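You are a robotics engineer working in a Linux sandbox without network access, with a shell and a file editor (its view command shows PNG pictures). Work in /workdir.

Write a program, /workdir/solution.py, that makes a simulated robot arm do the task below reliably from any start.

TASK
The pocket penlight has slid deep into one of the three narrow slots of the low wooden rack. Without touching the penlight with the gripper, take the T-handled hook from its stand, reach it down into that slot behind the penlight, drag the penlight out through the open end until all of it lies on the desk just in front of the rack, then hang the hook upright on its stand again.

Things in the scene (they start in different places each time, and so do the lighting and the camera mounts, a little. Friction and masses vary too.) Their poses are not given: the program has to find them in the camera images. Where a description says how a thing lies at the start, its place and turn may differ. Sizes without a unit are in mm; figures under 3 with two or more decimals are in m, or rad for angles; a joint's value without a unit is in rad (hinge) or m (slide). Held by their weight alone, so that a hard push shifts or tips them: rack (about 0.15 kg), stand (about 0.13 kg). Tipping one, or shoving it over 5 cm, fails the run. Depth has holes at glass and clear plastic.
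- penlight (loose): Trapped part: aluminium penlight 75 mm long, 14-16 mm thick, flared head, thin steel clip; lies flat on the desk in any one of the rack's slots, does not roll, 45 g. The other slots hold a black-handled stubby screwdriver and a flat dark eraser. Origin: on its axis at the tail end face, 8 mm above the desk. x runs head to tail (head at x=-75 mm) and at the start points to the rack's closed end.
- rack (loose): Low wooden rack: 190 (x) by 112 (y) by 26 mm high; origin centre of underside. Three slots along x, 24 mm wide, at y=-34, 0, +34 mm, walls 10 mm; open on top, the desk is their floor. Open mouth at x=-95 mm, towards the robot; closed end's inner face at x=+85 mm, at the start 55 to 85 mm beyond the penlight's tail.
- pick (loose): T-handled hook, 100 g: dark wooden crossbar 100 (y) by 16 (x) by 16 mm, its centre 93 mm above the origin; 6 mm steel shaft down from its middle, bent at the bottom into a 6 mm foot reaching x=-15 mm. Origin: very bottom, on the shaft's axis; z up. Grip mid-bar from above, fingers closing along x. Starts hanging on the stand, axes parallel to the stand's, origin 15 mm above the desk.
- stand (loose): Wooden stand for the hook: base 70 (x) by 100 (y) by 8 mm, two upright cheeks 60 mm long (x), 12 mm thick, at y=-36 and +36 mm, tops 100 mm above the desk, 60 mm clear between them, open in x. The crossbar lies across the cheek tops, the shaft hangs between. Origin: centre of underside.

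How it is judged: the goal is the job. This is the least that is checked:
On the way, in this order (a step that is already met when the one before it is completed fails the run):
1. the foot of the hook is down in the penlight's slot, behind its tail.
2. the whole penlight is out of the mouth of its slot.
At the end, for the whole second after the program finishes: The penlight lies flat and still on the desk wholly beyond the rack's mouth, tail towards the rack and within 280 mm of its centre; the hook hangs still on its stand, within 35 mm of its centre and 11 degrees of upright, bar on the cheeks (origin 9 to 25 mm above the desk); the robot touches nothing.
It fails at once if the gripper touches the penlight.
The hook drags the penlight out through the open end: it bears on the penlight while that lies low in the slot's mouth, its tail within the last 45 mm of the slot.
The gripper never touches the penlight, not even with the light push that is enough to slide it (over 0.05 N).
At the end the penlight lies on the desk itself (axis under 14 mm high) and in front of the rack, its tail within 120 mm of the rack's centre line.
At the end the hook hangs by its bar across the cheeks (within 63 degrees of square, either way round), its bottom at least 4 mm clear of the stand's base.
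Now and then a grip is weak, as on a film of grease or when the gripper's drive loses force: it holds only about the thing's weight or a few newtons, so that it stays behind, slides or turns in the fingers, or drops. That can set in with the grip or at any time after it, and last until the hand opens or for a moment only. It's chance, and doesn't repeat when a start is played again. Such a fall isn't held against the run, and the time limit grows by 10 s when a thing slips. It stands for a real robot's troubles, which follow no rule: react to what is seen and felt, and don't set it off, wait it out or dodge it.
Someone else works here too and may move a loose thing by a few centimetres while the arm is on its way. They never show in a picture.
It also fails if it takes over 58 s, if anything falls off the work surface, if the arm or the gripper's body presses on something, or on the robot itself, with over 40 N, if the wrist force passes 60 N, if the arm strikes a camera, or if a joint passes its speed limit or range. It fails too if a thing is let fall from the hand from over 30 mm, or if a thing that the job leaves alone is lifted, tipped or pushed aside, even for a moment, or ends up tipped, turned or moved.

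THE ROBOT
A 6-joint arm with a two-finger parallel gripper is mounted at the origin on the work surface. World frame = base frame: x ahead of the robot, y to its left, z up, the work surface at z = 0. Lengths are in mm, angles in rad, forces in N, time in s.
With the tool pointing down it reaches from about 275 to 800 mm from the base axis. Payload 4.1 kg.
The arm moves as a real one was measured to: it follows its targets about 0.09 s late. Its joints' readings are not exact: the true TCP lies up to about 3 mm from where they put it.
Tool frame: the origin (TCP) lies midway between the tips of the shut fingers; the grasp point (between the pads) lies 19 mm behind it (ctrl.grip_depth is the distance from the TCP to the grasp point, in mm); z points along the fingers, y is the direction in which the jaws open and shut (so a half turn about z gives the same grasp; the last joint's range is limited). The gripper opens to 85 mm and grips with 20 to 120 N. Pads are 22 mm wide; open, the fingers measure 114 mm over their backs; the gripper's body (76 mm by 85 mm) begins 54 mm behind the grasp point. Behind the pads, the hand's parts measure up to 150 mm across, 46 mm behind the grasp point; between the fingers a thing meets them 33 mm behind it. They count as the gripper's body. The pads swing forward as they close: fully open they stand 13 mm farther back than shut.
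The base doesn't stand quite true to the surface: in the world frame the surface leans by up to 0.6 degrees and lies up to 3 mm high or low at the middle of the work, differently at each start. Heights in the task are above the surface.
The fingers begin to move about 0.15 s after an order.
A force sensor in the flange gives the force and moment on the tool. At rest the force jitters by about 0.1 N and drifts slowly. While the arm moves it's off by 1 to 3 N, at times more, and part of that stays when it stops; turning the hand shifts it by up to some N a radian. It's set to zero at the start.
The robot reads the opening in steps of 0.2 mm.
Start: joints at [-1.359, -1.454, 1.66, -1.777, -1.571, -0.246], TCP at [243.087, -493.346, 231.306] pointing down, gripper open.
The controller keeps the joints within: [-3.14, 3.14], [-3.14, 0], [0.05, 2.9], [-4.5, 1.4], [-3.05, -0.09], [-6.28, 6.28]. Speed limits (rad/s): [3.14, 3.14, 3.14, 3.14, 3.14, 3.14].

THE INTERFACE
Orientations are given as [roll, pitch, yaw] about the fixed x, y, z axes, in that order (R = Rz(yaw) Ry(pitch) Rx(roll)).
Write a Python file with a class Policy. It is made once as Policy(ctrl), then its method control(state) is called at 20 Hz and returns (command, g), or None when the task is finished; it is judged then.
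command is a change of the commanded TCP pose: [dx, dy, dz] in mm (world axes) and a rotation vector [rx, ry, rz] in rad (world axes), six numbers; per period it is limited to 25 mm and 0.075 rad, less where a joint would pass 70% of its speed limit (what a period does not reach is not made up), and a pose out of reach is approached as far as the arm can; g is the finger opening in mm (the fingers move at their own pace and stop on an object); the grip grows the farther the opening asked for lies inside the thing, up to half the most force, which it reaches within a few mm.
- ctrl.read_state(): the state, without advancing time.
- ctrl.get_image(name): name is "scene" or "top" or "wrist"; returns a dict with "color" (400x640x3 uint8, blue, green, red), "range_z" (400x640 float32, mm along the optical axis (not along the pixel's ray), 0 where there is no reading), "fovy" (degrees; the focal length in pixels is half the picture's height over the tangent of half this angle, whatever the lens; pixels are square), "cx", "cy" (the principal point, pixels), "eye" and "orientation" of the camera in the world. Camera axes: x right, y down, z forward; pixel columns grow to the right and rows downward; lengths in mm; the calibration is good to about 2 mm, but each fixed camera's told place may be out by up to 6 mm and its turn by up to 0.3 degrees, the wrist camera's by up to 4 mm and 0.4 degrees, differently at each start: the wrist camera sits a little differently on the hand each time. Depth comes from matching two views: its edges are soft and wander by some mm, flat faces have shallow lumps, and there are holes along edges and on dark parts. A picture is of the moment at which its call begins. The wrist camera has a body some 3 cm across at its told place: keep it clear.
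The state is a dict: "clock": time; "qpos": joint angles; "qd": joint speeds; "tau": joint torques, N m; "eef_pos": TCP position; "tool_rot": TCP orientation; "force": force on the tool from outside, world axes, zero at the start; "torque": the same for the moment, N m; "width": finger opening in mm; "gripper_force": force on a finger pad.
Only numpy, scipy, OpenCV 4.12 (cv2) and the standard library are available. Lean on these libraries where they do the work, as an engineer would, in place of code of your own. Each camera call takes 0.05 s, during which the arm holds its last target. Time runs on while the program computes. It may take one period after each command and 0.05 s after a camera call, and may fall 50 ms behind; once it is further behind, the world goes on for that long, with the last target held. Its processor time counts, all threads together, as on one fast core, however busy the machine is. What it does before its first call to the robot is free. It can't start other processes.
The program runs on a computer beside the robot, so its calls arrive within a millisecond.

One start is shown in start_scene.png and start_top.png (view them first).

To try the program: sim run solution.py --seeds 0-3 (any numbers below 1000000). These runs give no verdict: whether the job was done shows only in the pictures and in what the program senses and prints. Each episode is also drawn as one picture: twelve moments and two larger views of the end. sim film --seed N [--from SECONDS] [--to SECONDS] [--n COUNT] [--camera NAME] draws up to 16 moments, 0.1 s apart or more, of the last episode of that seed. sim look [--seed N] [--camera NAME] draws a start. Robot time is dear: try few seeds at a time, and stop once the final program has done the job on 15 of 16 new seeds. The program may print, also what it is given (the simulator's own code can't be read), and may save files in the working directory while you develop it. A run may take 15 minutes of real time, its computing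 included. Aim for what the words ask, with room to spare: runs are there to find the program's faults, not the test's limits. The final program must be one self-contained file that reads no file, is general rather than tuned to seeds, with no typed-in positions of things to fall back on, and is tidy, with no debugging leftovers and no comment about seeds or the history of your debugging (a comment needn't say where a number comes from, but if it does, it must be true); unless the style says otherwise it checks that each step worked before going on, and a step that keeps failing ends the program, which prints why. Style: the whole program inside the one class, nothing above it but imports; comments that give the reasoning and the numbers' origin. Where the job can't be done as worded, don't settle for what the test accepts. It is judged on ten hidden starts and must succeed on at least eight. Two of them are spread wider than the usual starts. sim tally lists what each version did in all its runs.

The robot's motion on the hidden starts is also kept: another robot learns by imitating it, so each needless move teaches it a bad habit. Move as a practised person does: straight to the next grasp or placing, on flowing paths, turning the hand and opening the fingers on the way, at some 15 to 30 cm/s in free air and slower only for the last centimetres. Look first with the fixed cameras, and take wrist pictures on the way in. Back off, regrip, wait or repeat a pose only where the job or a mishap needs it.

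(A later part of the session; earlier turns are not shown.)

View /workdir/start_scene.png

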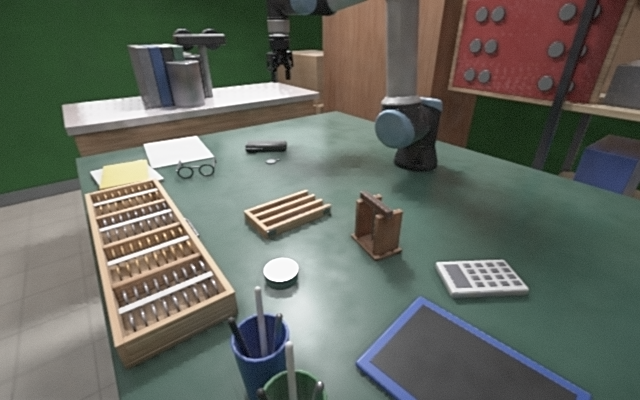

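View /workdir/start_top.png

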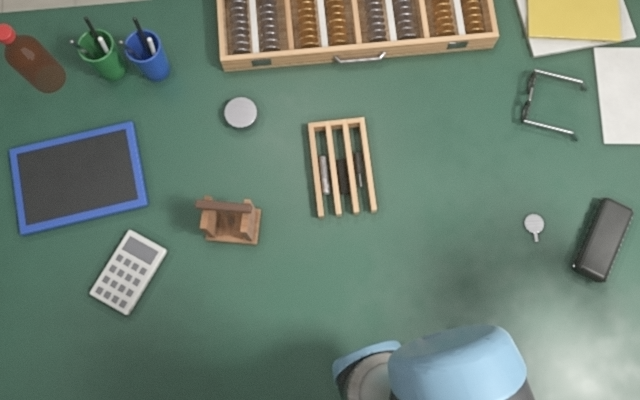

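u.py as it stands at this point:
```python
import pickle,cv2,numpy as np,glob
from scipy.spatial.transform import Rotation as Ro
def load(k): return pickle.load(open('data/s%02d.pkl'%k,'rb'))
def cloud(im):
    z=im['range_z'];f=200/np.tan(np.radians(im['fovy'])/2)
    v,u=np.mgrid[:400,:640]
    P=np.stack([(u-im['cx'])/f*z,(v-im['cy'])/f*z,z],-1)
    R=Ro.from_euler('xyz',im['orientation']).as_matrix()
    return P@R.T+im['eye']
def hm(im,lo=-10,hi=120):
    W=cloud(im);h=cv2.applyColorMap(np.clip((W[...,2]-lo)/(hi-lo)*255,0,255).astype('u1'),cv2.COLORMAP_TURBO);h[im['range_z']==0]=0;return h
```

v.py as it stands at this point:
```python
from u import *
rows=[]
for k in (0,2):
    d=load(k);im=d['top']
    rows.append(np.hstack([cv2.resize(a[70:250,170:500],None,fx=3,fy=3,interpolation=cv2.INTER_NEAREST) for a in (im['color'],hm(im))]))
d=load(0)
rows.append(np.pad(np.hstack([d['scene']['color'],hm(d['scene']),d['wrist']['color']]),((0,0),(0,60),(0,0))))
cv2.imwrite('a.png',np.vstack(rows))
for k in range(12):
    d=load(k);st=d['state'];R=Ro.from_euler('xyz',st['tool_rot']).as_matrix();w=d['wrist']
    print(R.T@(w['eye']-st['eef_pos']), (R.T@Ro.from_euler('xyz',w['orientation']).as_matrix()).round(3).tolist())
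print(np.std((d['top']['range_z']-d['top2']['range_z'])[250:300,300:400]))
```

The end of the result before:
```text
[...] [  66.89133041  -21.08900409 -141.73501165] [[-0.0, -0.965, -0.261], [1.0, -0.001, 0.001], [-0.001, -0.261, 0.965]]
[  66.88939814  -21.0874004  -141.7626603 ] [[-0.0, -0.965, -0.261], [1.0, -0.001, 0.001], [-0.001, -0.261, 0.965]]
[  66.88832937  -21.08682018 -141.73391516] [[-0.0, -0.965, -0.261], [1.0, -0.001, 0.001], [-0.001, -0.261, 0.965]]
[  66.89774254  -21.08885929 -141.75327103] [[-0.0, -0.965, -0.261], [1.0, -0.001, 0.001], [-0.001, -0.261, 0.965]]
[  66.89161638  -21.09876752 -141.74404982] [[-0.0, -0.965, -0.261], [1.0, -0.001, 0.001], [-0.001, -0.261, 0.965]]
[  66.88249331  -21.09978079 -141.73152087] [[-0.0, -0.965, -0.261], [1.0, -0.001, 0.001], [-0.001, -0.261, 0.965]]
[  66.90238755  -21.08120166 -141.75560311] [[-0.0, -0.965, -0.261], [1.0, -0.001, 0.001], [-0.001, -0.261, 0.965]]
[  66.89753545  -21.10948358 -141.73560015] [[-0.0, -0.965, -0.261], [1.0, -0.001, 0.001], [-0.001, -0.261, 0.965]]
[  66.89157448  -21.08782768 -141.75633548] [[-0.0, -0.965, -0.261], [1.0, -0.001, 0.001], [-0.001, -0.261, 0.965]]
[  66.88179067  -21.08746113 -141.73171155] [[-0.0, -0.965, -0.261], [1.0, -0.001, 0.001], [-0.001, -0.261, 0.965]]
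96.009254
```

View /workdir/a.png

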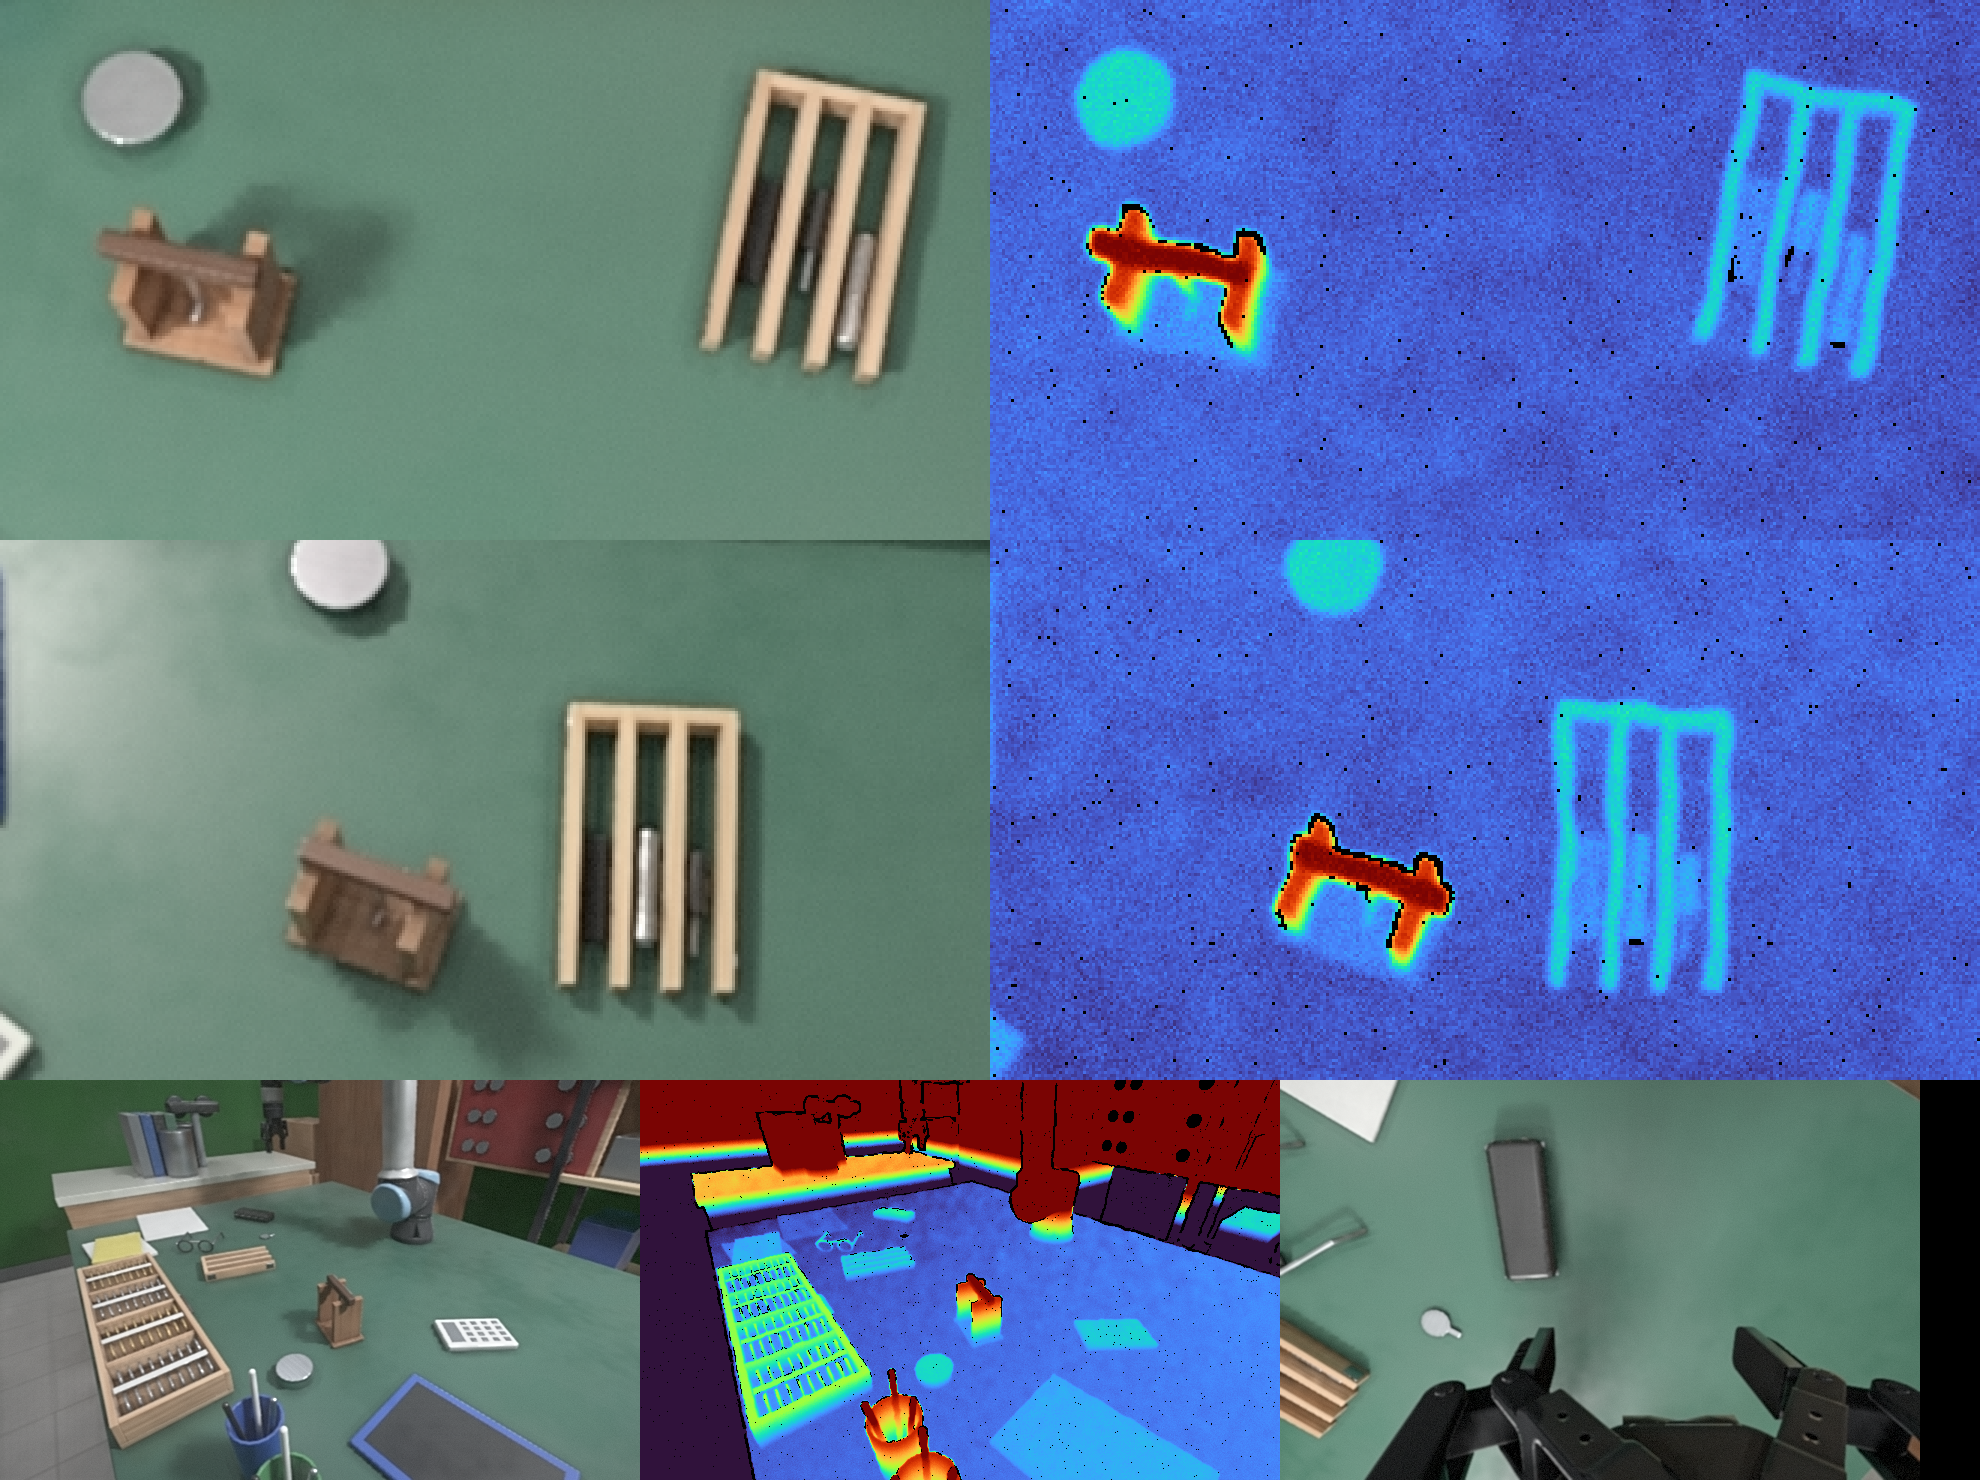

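```bash
cd /workdir; cat > probe.py <<'E'
import numpy as np, cv2, pickle, time, glob
from scipy.spatial.transform import Rotation
class Policy:
    def __init__(s, ctrl):
        s.c=ctrl; s.log=[]; s.ims=[]; s.moves=[]; s.g=85; s.gen=s.job(); s.cmd=None
    def cloud(s,im,k=1):
        z=im['range_z'][::k,::k];f=200/np.tan(np.radians(im['fovy'])/2)
        v,u=np.mgrid[:400:k,:640:k]
        P=np.stack([(u-im['cx'])/f*z,(v-im['cy'])/f*z,z],-1)[z>0]
        return P@Rotation.from_euler('xyz',im['orientation']).as_matrix().T+im['eye']
    def search(s,P,rects,half):
        c=3.;x0,y0=200,-550
        M=np.zeros((230,380),'f4');i=((P[:,:2]-[x0,y0])/c+.5).astype(int);ok=(i>=0).all(1)&(i<M.shape).all(1);M[i[ok,0],i[ok,1]]=1
        M=cv2.GaussianBlur(M,(0,0),1)
        n=int(half/c);X,Y=np.mgrid[-n:n+1,-n:n+1]*c;best=(-1,)
        for a in np.radians(np.arange(-60,61,4)):
            x=X*np.cos(a)+Y*np.sin(a);y=-X*np.sin(a)+Y*np.cos(a)
            T=np.zeros(X.shape,'f4')
            for cx,cy,hx,hy in rects:T[(abs(x-cx)<=hx)&(abs(y-cy)<=hy)]=1
            r=cv2.matchTemplate(M,cv2.GaussianBlur(T,(0,0),1),cv2.TM_CCORR_NORMED);_,m,_,l=cv2.minMaxLoc(r)
            if m>best[0]:best=(m,x0+(l[1]+n)*c,y0+(l[0]+n)*c,a)
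        return best
    def find(s,im):
        P=s.cloud(im);D=P[::17];D=D[(abs(D[:,2])<15)&(D[:,0]>200)&(D[:,0]<750)]
        A=np.c_[D[:,:2],np.ones(len(D))];ok=np.ones(len(D),bool)
        for t in (8,5,3,3):
            w=np.linalg.lstsq(A[ok],D[ok,2],rcond=None)[0];ok=abs(A@w-D[:,2])<t
        h=P[:,2]-P[:,:2]@w[:2]-w[2]
        return w,s.search(P[(h>17)&(h<34)],[(0,y,95,5) for y in(-51,-17,17,51)]+[(90,0,5,56)],115),s.search(P[(h>90)&(h<125)],[(0,36,30,6),(0,-36,30,6),(0,0,8,50)],75)
    def control(s,st):
        s.st=st;s.t=st['clock']
        if s.cmd is None:s.cmd=np.r_[st['eef_pos'],st['tool_rot'][2]];s.base=s.cmd.copy();s.goal=s.cmd.copy()
        try:next(s.gen)
        except StopIteration:
            pickle.dump((s.log,s.ims),open('/workdir/data/p%d.pkl'%len(glob.glob('/workdir/data/p*')),'wb'));return None
        t=s.c.read_state()['clock']
        p=s.base.copy()
        for t0,T,d in s.moves:
            u=np.clip((t+.05-t0)/T,0,1);p+=d*u*u*(3-2*u)
        d=p-s.cmd;d[:3]*=min(1,24.9/(np.linalg.norm(d[:3])+1e-9));s.cmd=s.cmd+d;s.log.append((st,s.cmd.copy(),t))
        return [d[0],d[1],d[2],0,0,d[3]],s.g
    def go(s,p,T,pics=0):
        s.t=s.c.read_state()['clock']
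        p=np.array(p,float);s.moves.append((s.t,T,p-s.goal));s.goal=p;e=s.t+T;k=0
        while s.t<e:
            k+=1
            if pics and k%pics==0:s.pic()
            yield
    def pic(s,n='wrist'):
        st=s.c.read_state();s.ims.append((n,st,s.c.get_image(n)));return s.ims[-1][2]
    def job(s):
        w,r,h=s.find(s.pic('top'));print(w,r,h,s.c.read_state()['clock'])
        a=h[3]-np.pi/2;x,y=h[1:3];s.g=50
        yield from s.go([x,y,190,a],3.5,12)
        s.pic()
        yield from s.go([x,y,140,a],.7);s.pic()
        yield from s.go([x,y,91,a],.8);s.pic()
        s.g=0
        yield from s.go(s.goal,.8);s.pic()
        yield from s.go([x,y,121,a],.6);s.pic()
        yield from s.go([x,y,200,a],.8);s.pic()
        b=r[3]
        yield from s.go([r[1]+60*np.cos(b),r[2]+60*np.sin(b),200,b-np.pi/2],1.8,10)
        yield from s.go(s.goal-[0,0,75,0],.8);s.pic();s.pic('top');s.pic('scene')
        yield from s.go(s.goal,.5)
E
python3 - <<'E'
from u import *
from probe import Policy
import time
p=Policy(None)
for k in range(12):
    t=time.process_time();w,r,h=p.find(load(k)['top']);print(k,w.round(3),np.round(r,2),np.round(h,2),round(time.process_time()-t,2))
E
sim run probe.py --seeds 0
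```

```text
0 [-1.000e-03  7.000e-03  3.978e+00] [ 9.40e-01  5.87e+02 -1.57e+02 -2.10e-01] [ 9.60e-01  5.42e+02  2.42e+02 -2.10e-01] 0.4
1 [-0.009  0.005 -0.281] [ 9.4e-01  5.9e+02 -1.6e+01  2.1e-01] [ 9.60e-01  5.33e+02  3.26e+02 -2.80e-01] 0.32
2 [ 0.01  -0.    -1.266] [ 9.30e-01  5.27e+02 -1.30e+01  7.00e-02] [ 9.50e-01  4.70e+02  1.61e+02 -2.80e-01] 0.32
3 [0.006 0.007 1.979] [ 9.30e-01  6.11e+02 -2.20e+01 -2.10e-01] [ 9.60e-01  5.72e+02  2.72e+02 -7.00e-02] 0.32
4 [ 0.     0.009 -3.955] [ 9.5e-01  5.0e+02 -1.6e+01 -1.4e-01] [ 9.20e-01  4.34e+02  2.63e+02 -3.50e-01] 0.32
5 [-0.007 -0.002  0.805] [ 9.60e-01  5.69e+02 -7.90e+01 -2.10e-01] [  0.93 497.   299.    -0.56] 0.32
6 [ 0.008  0.007 -2.794] [ 9.40e-01  5.78e+02 -2.20e+01 -1.40e-01] [ 9.40e-01  4.61e+02  3.17e+02 -7.00e-02] 0.32
7 [-3.000e-03 -1.000e-03  3.994e+00] [ 9.50e-01  6.41e+02 -2.80e+01  1.40e-01] [ 9.40e-01  5.30e+02  2.48e+02 -7.00e-02] 0.32
8 [-0.005 -0.004  3.978] [ 9.60e-01  5.51e+02 -1.90e+01  1.40e-01] [  0.94 476.   221.     0.49] 0.35
9 [-5.000e-03 -3.000e-03  9.976e+00] [  0.93 536.     2.     0.  ] [  0.96 362.   311.     0.77] 0.32
10 [-0.007  0.007  2.342] [ 9.20e-01  6.50e+02 -1.18e+02 -2.10e-01] [  0.97 419.   158.     0.42] 0.32
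11 [ 0.001 -0.004 -0.512] [ 9.50e-01  5.27e+02 -9.40e+01 -2.10e-01] [  0.9  467.   341.    -0.56] 0.33
seed 0: ran (12.2 s, 0.05 s of it while the program computed)
  peaks (forces smoothed over 0.04 s; joint_speed as a share of its limit): {'wrist_N': 4.95, 'joint_speed': 0.45}
  printed:
    [-6.46459396e-04  6.86435038e-03  3.97819282e+00] (0.9363123774528503, 587.0, -157.0, np.float64(-0.20943951023931956)) (0.9627640247344971, 542.0, 242.0, np.float64(-0.20943951023931956)) 0.1
seed 0 drawn, picture: /workdir/pics/film_13_0.png
1 run
```

```bash
cd /workdir; cat > v.py <<'E'
from u import *
log,ims=pickle.load(open('data/p0.pkl','rb'))
W=[i for i in ims if i[0]=='wrist']
print(len(W),[round(w[1]['clock'],2) for w in W])
sel=[W[i] for i in (1,3,4,5,6,7,8,9,10,11,13,len(W)-1)]
cv2.imwrite('a.png',np.vstack([np.hstack([s[2]['color'] for s in sel[i:i+3]]) for i in range(0,12,3)]))
cv2.imwrite('b.png',np.vstack([np.hstack([hm(s[2],-10,160) for s in sel[i:i+3]]) for i in range(0,12,3)]))
np.set_printoptions(suppress=True,precision=2,linewidth=200)
for st,c,t in log[::2]:print('%.2f'%st['clock'],st['eef_pos'],c[:3]-st['eef_pos'],st['force'],st['torque'],st['width'],round(st['gripper_force'],1))
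E
python3 v.py
```

View /workdir/a.png

View /workdir/b.png

```text
15 [0.65, 1.3, 1.95, 2.6, 3.25, 3.6, 4.35, 5.2, 6.05, 6.7, 7.55, 8.05, 8.6, 9.15, 10.25]
0.00 [ 243.07 -493.34  231.3 ] [ 0.18  0.45 -0.03] [0. 0. 0.] [-0. -0.  0.] 85.34 0.0
0.20 [ 243.22 -493.02  231.27] [ 1.45  3.62 -0.19] [-0.82 -0.26 -0.28] [-0.04  0.03 -0.  ] 85.34 0.0
0.30 [ 244.25 -490.39  231.05] [ 3.18  7.77 -0.35] [-1.   -1.24  0.02] [-0.07  0.07 -0.01] 79.9 0.0
0.40 [ 246.61 -484.6   230.75] [ 4.84 11.85 -0.61] [-0.6  -0.73  0.41] [-0.06  0.04  0.  ] 66.3 0.0
0.50 [ 250.29 -475.62  230.26] [ 6.34 15.62 -0.83] [-0.3  -0.74 -0.36] [-0.06  0.04 -0.  ] 51.68000000000001 0.0
0.60 [ 255.14 -463.7   229.6 ] [ 7.76 19.13 -1.04] [-0.56 -0.87 -0.39] [-0.05  0.02 -0.01] 49.980000000000004 0.0
0.75 [ 262.93 -444.74  228.69] [11.23 27.88 -1.68] [-2.43 -4.37  0.27] [-0.55  0.26  0.01] 49.980000000000004 0.0
0.85 [ 271.64 -423.29  227.29] [11.14 27.65 -1.48] [ 0.75 -0.6   0.02] [ 0.04 -0.03  0.  ] 49.980000000000004 0.0
0.95 [ 280.42 -401.8   226.19] [11.78 29.32 -1.68] [-0.38 -1.19 -0.44] [-0.05  0.01 -0.  ] 49.980000000000004 0.0
1.05 [ 289.65 -379.15  224.93] [12.69 31.59 -1.82] [ 0.09 -0.42 -0.41] [-0.03  0.02 -0.01] 49.980000000000004 0.0
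1.15 [ 299.61 -354.74  223.56] [13.48 33.64 -1.94] [ 0.77 -0.6  -0.4 ] [-0.04  0.   -0.02] 49.980000000000004 0.0
1.25 [ 310.22 -328.73  222.11] [14.18 35.44 -2.05] [ 0.08 -0.8   0.16] [-0.05  0.   -0.  ] 49.980000000000004 0.0
1.40 [ 324.24 -294.13  220.28] [17.94 44.6  -2.68] [-1.44 -3.5  -0.86] [-0.6   0.27  0.01] 49.980000000000004 0.0
1.50 [ 337.74 -261.56  218.23] [16.74 42.27 -2.32] [ 1.49  2.07 -0.38] [ 0.17 -0.08 -0.02] 49.980000000000004 0.0
1.60 [ 351.19 -228.26  216.47] [15.83 39.84 -2.3 ] [ 1.18  0.98 -0.53] [ 0.04 -0.04  0.01] 49.980000000000004 0.0
1.70 [ 363.75 -197.36  214.75] [15.99 40.22 -2.33] [ 0.72 -0.81 -0.36] [-0.03 -0.01 -0.01] 49.980000000000004 0.0
1.80 [ 376.43 -166.24  213.01] [16.11 40.57 -2.36] [ 0.85 -0.7  -0.54] [-0.05 -0.05 -0.02] 49.980000000000004 0.0
1.90 [ 389.2  -134.84  211.17] [16.14 40.65 -2.29] [ 1.9  -1.14 -0.3 ] [-0.03 -0.06 -0.01] 49.980000000000004 0.0
2.05 [404.98 -95.37 209.01] [19.09 47.26 -2.72] [ 0.48 -5.12 -0.25] [-0.58  0.22  0.01] 49.980000000000004 0.0
2.15 [419.31 -61.38 207.11] [17.47 44.54 -2.58] [ 1.55  1.06 -0.7 ] [ 0.11 -0.11  0.01] 49.980000000000004 0.0
2.25 [433.34 -26.25 205.17] [15.58 39.27 -2.31] [ 2.   -0.5   0.48] [ 0.04 -0.09 -0.01] 49.980000000000004 0.0
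2.35 [445.67   4.27 203.45] [15.01 37.68 -2.21] [ 2.22 -1.31 -0.95] [-0.02 -0.07 -0.02] 49.980000000000004 0.0
2.45 [457.52  33.47 201.81] [14.46 36.28 -2.14] [ 1.9  -0.13 -0.54] [-0.01 -0.07 -0.01] 49.980000000000004 0.0
2.55 [468.93  61.61 200.23] [13.81 34.61 -2.04] [ 2.4  -1.16 -0.44] [ 0.   -0.09 -0.02] 49.980000000000004 0.0
2.70 [482.46  95.47 198.19] [15.21 37.49 -2.07] [-0.06 -5.63 -1.05] [-0.67  0.21 -0.01] 49.980000000000004 0.0
2.80 [494.34 123.83 196.84] [12.36 31.35 -1.97] [ 3.69 -0.62 -1.24] [ 0.12 -0.16 -0.02] 49.980000000000004 0.0
2.90 [504.17 148.56 195.3 ] [10.73 26.78 -1.56] [ 3.33 -1.51 -0.1 ] [ 0.02 -0.11  0.01] 49.980000000000004 0.0
3.00 [512.62 169.47 194.1 ] [ 9.55 23.76 -1.36] [ 2.42 -2.46 -0.36] [-0.02 -0.1  -0.01] 49.980000000000004 0.0
3.10 [520.15 188.06 193.05] [ 8.3  20.6  -1.17] [ 3.26 -0.62 -0.04] [-0.01 -0.11 -0.01] 49.980000000000004 0.0
3.20 [526.68 204.2  192.12] [ 6.95 17.21 -0.97] [ 2.33 -1.72 -0.38] [-0.  -0.1 -0. ] 49.980000000000004 0.0
3.35 [533.45 221.03 191.09] [ 5.73 14.04 -0.7 ] [ 1.58 -4.48  0.16] [-0.32  0.02 -0.01] 49.980000000000004 0.0
3.45 [538.02 232.09 190.58] [ 3.26  8.14 -0.48] [ 2.56 -0.84  0.37] [ 0.07 -0.13  0.  ] 49.980000000000004 0.0
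3.55 [540.65 238.74 190.2 ] [ 1.35  3.26 -0.2 ] [ 2.79 -1.19 -0.69] [ 0.04 -0.09  0.01] 49.980000000000004 0.0
3.70 [541.95 241.92 189.91] [ 0.05  0.08 -2.68] [ 2.68 -1.73 -0.61] [-0.04 -0.08  0.  ] 49.980000000000004 0.0
3.80 [542.11 242.04 188.19] [-0.11 -0.04 -8.1 ] [ 2.85 -2.11  0.33] [-0.06 -0.08 -0.  ] 49.980000000000004 0.0
3.90 [542.14 242.04 182.29] [ -0.14  -0.04 -11.97] [ 3.01 -2.02 -0.1 ] [-0.05 -0.1  -0.  ] 49.980000000000004 0.0
4.00 [542.11 242.01 173.24] [ -0.11  -0.01 -13.56] [ 2.04 -0.77  0.18] [-0.04 -0.08  0.  ] 49.980000000000004 0.0
4.10 [542.07 242.   162.78] [ -0.07  -0.   -12.86] [ 3.   -1.97 -0.21] [-0.03 -0.1  -0.01] 49.980000000000004 0.0
4.20 [541.99 241.98 152.69] [ 0.01  0.02 -9.92] [ 3.1  -1.55  0.08] [-0.02 -0.09 -0.  ] 49.980000000000004 0.0
4.30 [541.93 241.98 144.72] [ 0.07  0.02 -4.72] [ 3.33 -1.7  -1.02] [-0.04 -0.1   0.01] 49.980000000000004 0.0
4.45 [541.93 241.96 140.02] [ 0.07  0.04 -2.13] [ 2.73 -1.51 -0.84] [-0.05 -0.1  -0.  ] 49.980000000000004 0.0
4.55 [542.1  242.   138.61] [-0.1   0.   -6.27] [ 3.   -1.35  0.33] [-0.06 -0.11  0.  ] 49.980000000000004 0.0
4.65 [542.1  242.   134.03] [-0.1  -0.   -9.54] [ 2.82 -1.67 -0.01] [-0.05 -0.07  0.  ] 49.980000000000004 0.0
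4.75 [542.09 242.02 126.85] [ -0.09  -0.02 -11.35] [ 2.81 -2.35  0.31] [-0.05 -0.1   0.  ] 49.980000000000004 0.0
4.85 [542.05 242.   118.13] [ -0.05   0.   -11.62] [ 3.03 -2.3  -0.35] [-0.04 -0.09  0.  ] 49.980000000000004 0.0
4.95 [542.03 241.99 109.09] [ -0.03   0.01 -10.44] [ 3.05 -1.28 -0.65] [-0.03 -0.09 -0.01] 49.980000000000004 0.0
5.05 [541.97 241.99 100.86] [ 0.03  0.01 -7.76] [ 2.97 -1.81 -0.17] [-0.06 -0.1   0.02] 49.980000000000004 0.0
5.15 [541.94 241.97  94.62] [ 0.06  0.03 -3.62] [ 1.88 -2.01 -0.81] [-0.05 -0.08  0.01] 49.980000000000004 0.0
5.30 [541.91 241.97  91.01] [ 0.09  0.03 -0.01] [ 2.99 -1.65 -0.25] [-0.04 -0.11 -0.01] 49.980000000000004 0.0
5.40 [542.   241.98  90.97] [0.   0.02 0.03] [ 2.7  -1.52 -0.15] [-0.04 -0.09 -0.01] 49.980000000000004 0.0
5.50 [542.   242.    91.01] [-0.   -0.   -0.01] [ 2.66 -1.79 -0.29] [-0.05 -0.11 -0.01] 36.720000000000006 0.0
5.60 [542. 242.  91.] [0. 0. 0.] [ 2.14 -1.88  0.61] [-0.01  0.06 -0.01] 21.76 0.4
5.70 [542.11 242.02  91.14] [-0.11 -0.02 -0.14] [ 2.69 -1.82  1.49] [-0.07 -0.13 -0.01] 15.13 58.8
5.80 [542.09 242.01  91.13] [-0.09 -0.01 -0.13] [ 2.75 -1.88  1.23] [-0.05 -0.09 -0.  ] 15.13 58.8
5.90 [542.11 242.01  91.15] [-0.11 -0.01 -0.15] [ 2.81 -1.92  1.45] [-0.05 -0.1  -0.01] 15.13 58.8
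6.00 [542.09 242.02  91.14] [-0.09 -0.02 -0.14] [ 3.11 -1.96  1.53] [-0.05 -0.1   0.01] 15.13 58.8
6.15 [542.09 242.    91.18] [-0.09 -0.    2.04] [ 3.33 -1.97 -0.15] [-0.05 -0.17 -0.01] 15.13 58.7
6.25 [541.87 241.95  92.39] [0.13 0.05 6.38] [ 2.64 -1.96 -1.79] [-0.05 -0.1  -0.  ] 15.13 58.5
6.35 [541.86 241.94  96.98] [0.14 0.06 9.02] [ 3.06 -1.35 -1.31] [-0.05 -0.13 -0.01] 15.13 58.5
6.45 [541.92 241.99 103.78] [0.08 0.01 9.45] [ 2.76 -1.23 -1.53] [-0.05 -0.1  -0.  ] 15.13 58.5
6.55 [541.97 241.99 111.06] [0.03 0.01 7.71] [ 2.25 -1.96 -1.45] [-0.05 -0.09 -0.01] 15.13 58.5
6.65 [542.03 241.99 117.17] [-0.03  0.01  3.83] [ 3.12 -1.52 -1.24] [-0.05 -0.09  0.02] 15.13 58.5
6.80 [542.02 242.01 120.94] [-0.02 -0.01  3.46] [ 2.43 -1.11 -1.66] [-0.04 -0.06  0.01] 15.13 58.5
6.90 [541.82 241.96 123.15] [ 0.18  0.04 10.2 ] [ 2.37 -1.44 -1.18] [-0.04 -0.1  -0.  ] 15.13 58.5
7.00 [541.82 241.94 130.49] [ 0.18  0.06 15.51] [ 2.58 -1.28 -2.42] [-0.04 -0.08  0.  ] 15.13 58.5
7.10 [541.9  241.95 142.12] [ 0.1   0.05 18.38] [ 2.76 -0.85 -1.28] [-0.04 -0.08 -0.  ] 15.13 58.5
7.20 [541.97 241.98 156.16] [ 0.03  0.02 18.85] [ 3.02 -0.79 -1.75] [-0.03 -0.11  0.01] 15.13 58.5
7.30 [542.03 241.99 170.75] [-0.03  0.01 16.9 ] [ 2.99 -2.37 -1.69] [-0.08 -0.09 -0.01] 15.13 58.5
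7.40 [542.08 241.99 184.03] [-0.08  0.01 12.58] [ 2.99 -1.7  -0.42] [-0.07 -0.09  0.  ] 15.13 58.5
7.50 [542.09 242.03 194.11] [-0.09 -0.03  5.89] [ 3.31 -1.23 -0.24] [-0.03 -0.12  0.02] 15.13 58.5
7.65 [542.14 241.88 199.87] [ 0.79 -3.55  0.13] [ 3.31 -1.06 -1.31] [ 0.02 -0.11  0.01] 15.13 58.5
7.75 [542.63 239.47 199.98] [  2.93 -11.58   0.02] [ 2.76 -0.03 -1.65] [ 0.11 -0.08  0.02] 15.13 58.5
7.85 [544.73 230.98 199.93] [  4.95 -19.46   0.07] [ 3.23 -0.37 -0.91] [ 0.08 -0.08 -0.01] 15.13 58.5
7.95 [548.45 216.34 199.92] [  6.64 -26.26   0.08] [ 1.99 -0.3  -0.79] [ 0.09 -0.05 -0.01] 15.13 58.5
8.05 [553.55 196.32 199.92] [ 10.73 -42.75   0.08] [ 2.81  0.1  -1.8 ] [ 0.07 -0.08  0.01] 15.13 58.5
8.20 [561.71 164.31 200.  ] [ 11.09 -44.53  -0.  ] [ 1.57  0.8  -0.52] [ 0.22 -0.04 -0.  ] 15.13 58.5
8.30 [570.59 129.38 199.94] [ 10.41 -42.16   0.06] [ 3.48 -1.9  -1.27] [-0.08 -0.09  0.  ] 15.13 58.5
8.40 [578.8   96.68 199.94] [ 10.73 -43.29   0.06] [ 2.52 -1.21 -0.47] [-0.02 -0.07  0.01] 15.13 58.5
8.50 [587.28  63.19 199.89] [ 10.88 -44.06   0.11] [ 3.08 -0.56 -1.42] [-0.01 -0.1  -0.  ] 15.13 58.5
8.60 [595.87  29.06 199.94] [ 12.67 -51.09   0.06] [ 3.37 -2.47 -1.8 ] [-0.06 -0.12  0.01] 15.13 58.5
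8.75 [606.11 -11.45 199.98] [ 12.69 -51.35   0.02] [ 2.99  2.73 -1.18] [0.48 0.03 0.01] 15.13 58.5
8.85 [616.35 -51.77 200.02] [  9.79 -40.09  -0.02] [ 2.51 -2.64 -1.92] [-0.28 -0.14 -0.02] 15.13 58.5
8.95 [624.14 -83.49 199.9 ] [  8.46 -34.06   0.1 ] [ 1.24 -3.12 -1.62] [-0.16 -0.09 -0.  ] 15.13 58.5
9.05 [ 630.81 -110.24  199.88] [  7.2  -28.75   0.12] [ 2.01 -2.64 -1.38] [-0.12 -0.1  -0.01] 15.13 58.5
9.15 [ 636.5  -132.92  199.86] [  7.15 -28.46   0.14] [ 3.56 -1.7  -0.84] [-0.16 -0.13 -0.  ] 15.13 58.5
9.30 [ 642.09 -154.96  199.92] [  3.36 -13.58   0.08] [ 3.23 -2.6  -1.58] [-0.19 -0.15 -0.  ] 15.13 58.5
9.40 [ 644.83 -166.48  199.87] [ 0.86 -2.99 -0.71] [ 2.68 -2.9  -1.36] [-0.23 -0.15  0.  ] 15.13 58.5
9.50 [ 645.61 -169.43  199.23] [ 0.08 -0.04 -6.15] [ 2.77 -1.87 -1.15] [-0.08 -0.11  0.  ] 15.13 58.5
9.60 [ 645.76 -169.6   194.85] [ -0.07   0.12 -12.24] [ 3.13 -2.2   0.42] [-0.06 -0.08 -0.  ] 15.13 58.5
9.70 [ 645.78 -169.53  185.67] [ -0.09   0.06 -16.17] [ 3.15 -1.93 -0.81] [-0.06 -0.11 -0.02] 15.13 58.5
9.80 [ 645.75 -169.51  173.25] [ -0.07   0.04 -17.75] [ 3.19 -1.41 -0.44] [-0.07 -0.11  0.  ] 15.13 58.5
9.90 [ 645.72 -169.48  159.44] [ -0.03   0.   -17.05] [ 2.25 -1.33 -0.84] [-0.07 -0.11 -0.  ] 15.13 58.5
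10.00 [ 645.65 -169.46  146.  ] [  0.04  -0.02 -14.08] [ 2.59 -1.36 -1.94] [-0.06 -0.1  -0.  ] 15.13 58.5
10.10 [ 645.57 -169.42  134.67] [ 0.11 -0.05 -8.83] [ 3.45 -1.24 -0.7 ] [-0.05 -0.14 -0.  ] 15.13 58.5
10.20 [ 645.52 -169.4   127.28] [ 0.17 -0.07 -2.28] [ 2.62 -1.71 -2.3 ] [-0.06 -0.09 -0.  ] 15.13 58.5
10.45 [ 645.63 -169.44  124.85] [ 0.06 -0.03  0.15] [ 3.04 -1.85 -1.1 ] [-0.08 -0.1   0.03] 15.13 58.5
10.55 [ 645.65 -169.47  124.89] [ 0.03 -0.    0.11] [ 3.2  -1.76 -1.05] [-0.08 -0.11 -0.01] 15.13 58.5
10.65 [ 645.64 -169.45  124.89] [ 0.05 -0.02  0.11] [ 3.13 -1.76 -0.88] [-0.07 -0.12  0.01] 15.13 58.5
10.75 [ 645.65 -169.47  124.89] [ 0.03 -0.    0.11] [ 2.74 -1.71 -1.05] [-0.05 -0.11  0.  ] 15.13 58.5
10.85 [ 645.64 -169.45  124.88] [ 0.04 -0.03  0.12] [ 3.02 -1.82 -1.09] [-0.06 -0.11 -0.  ] 15.13 58.5
```

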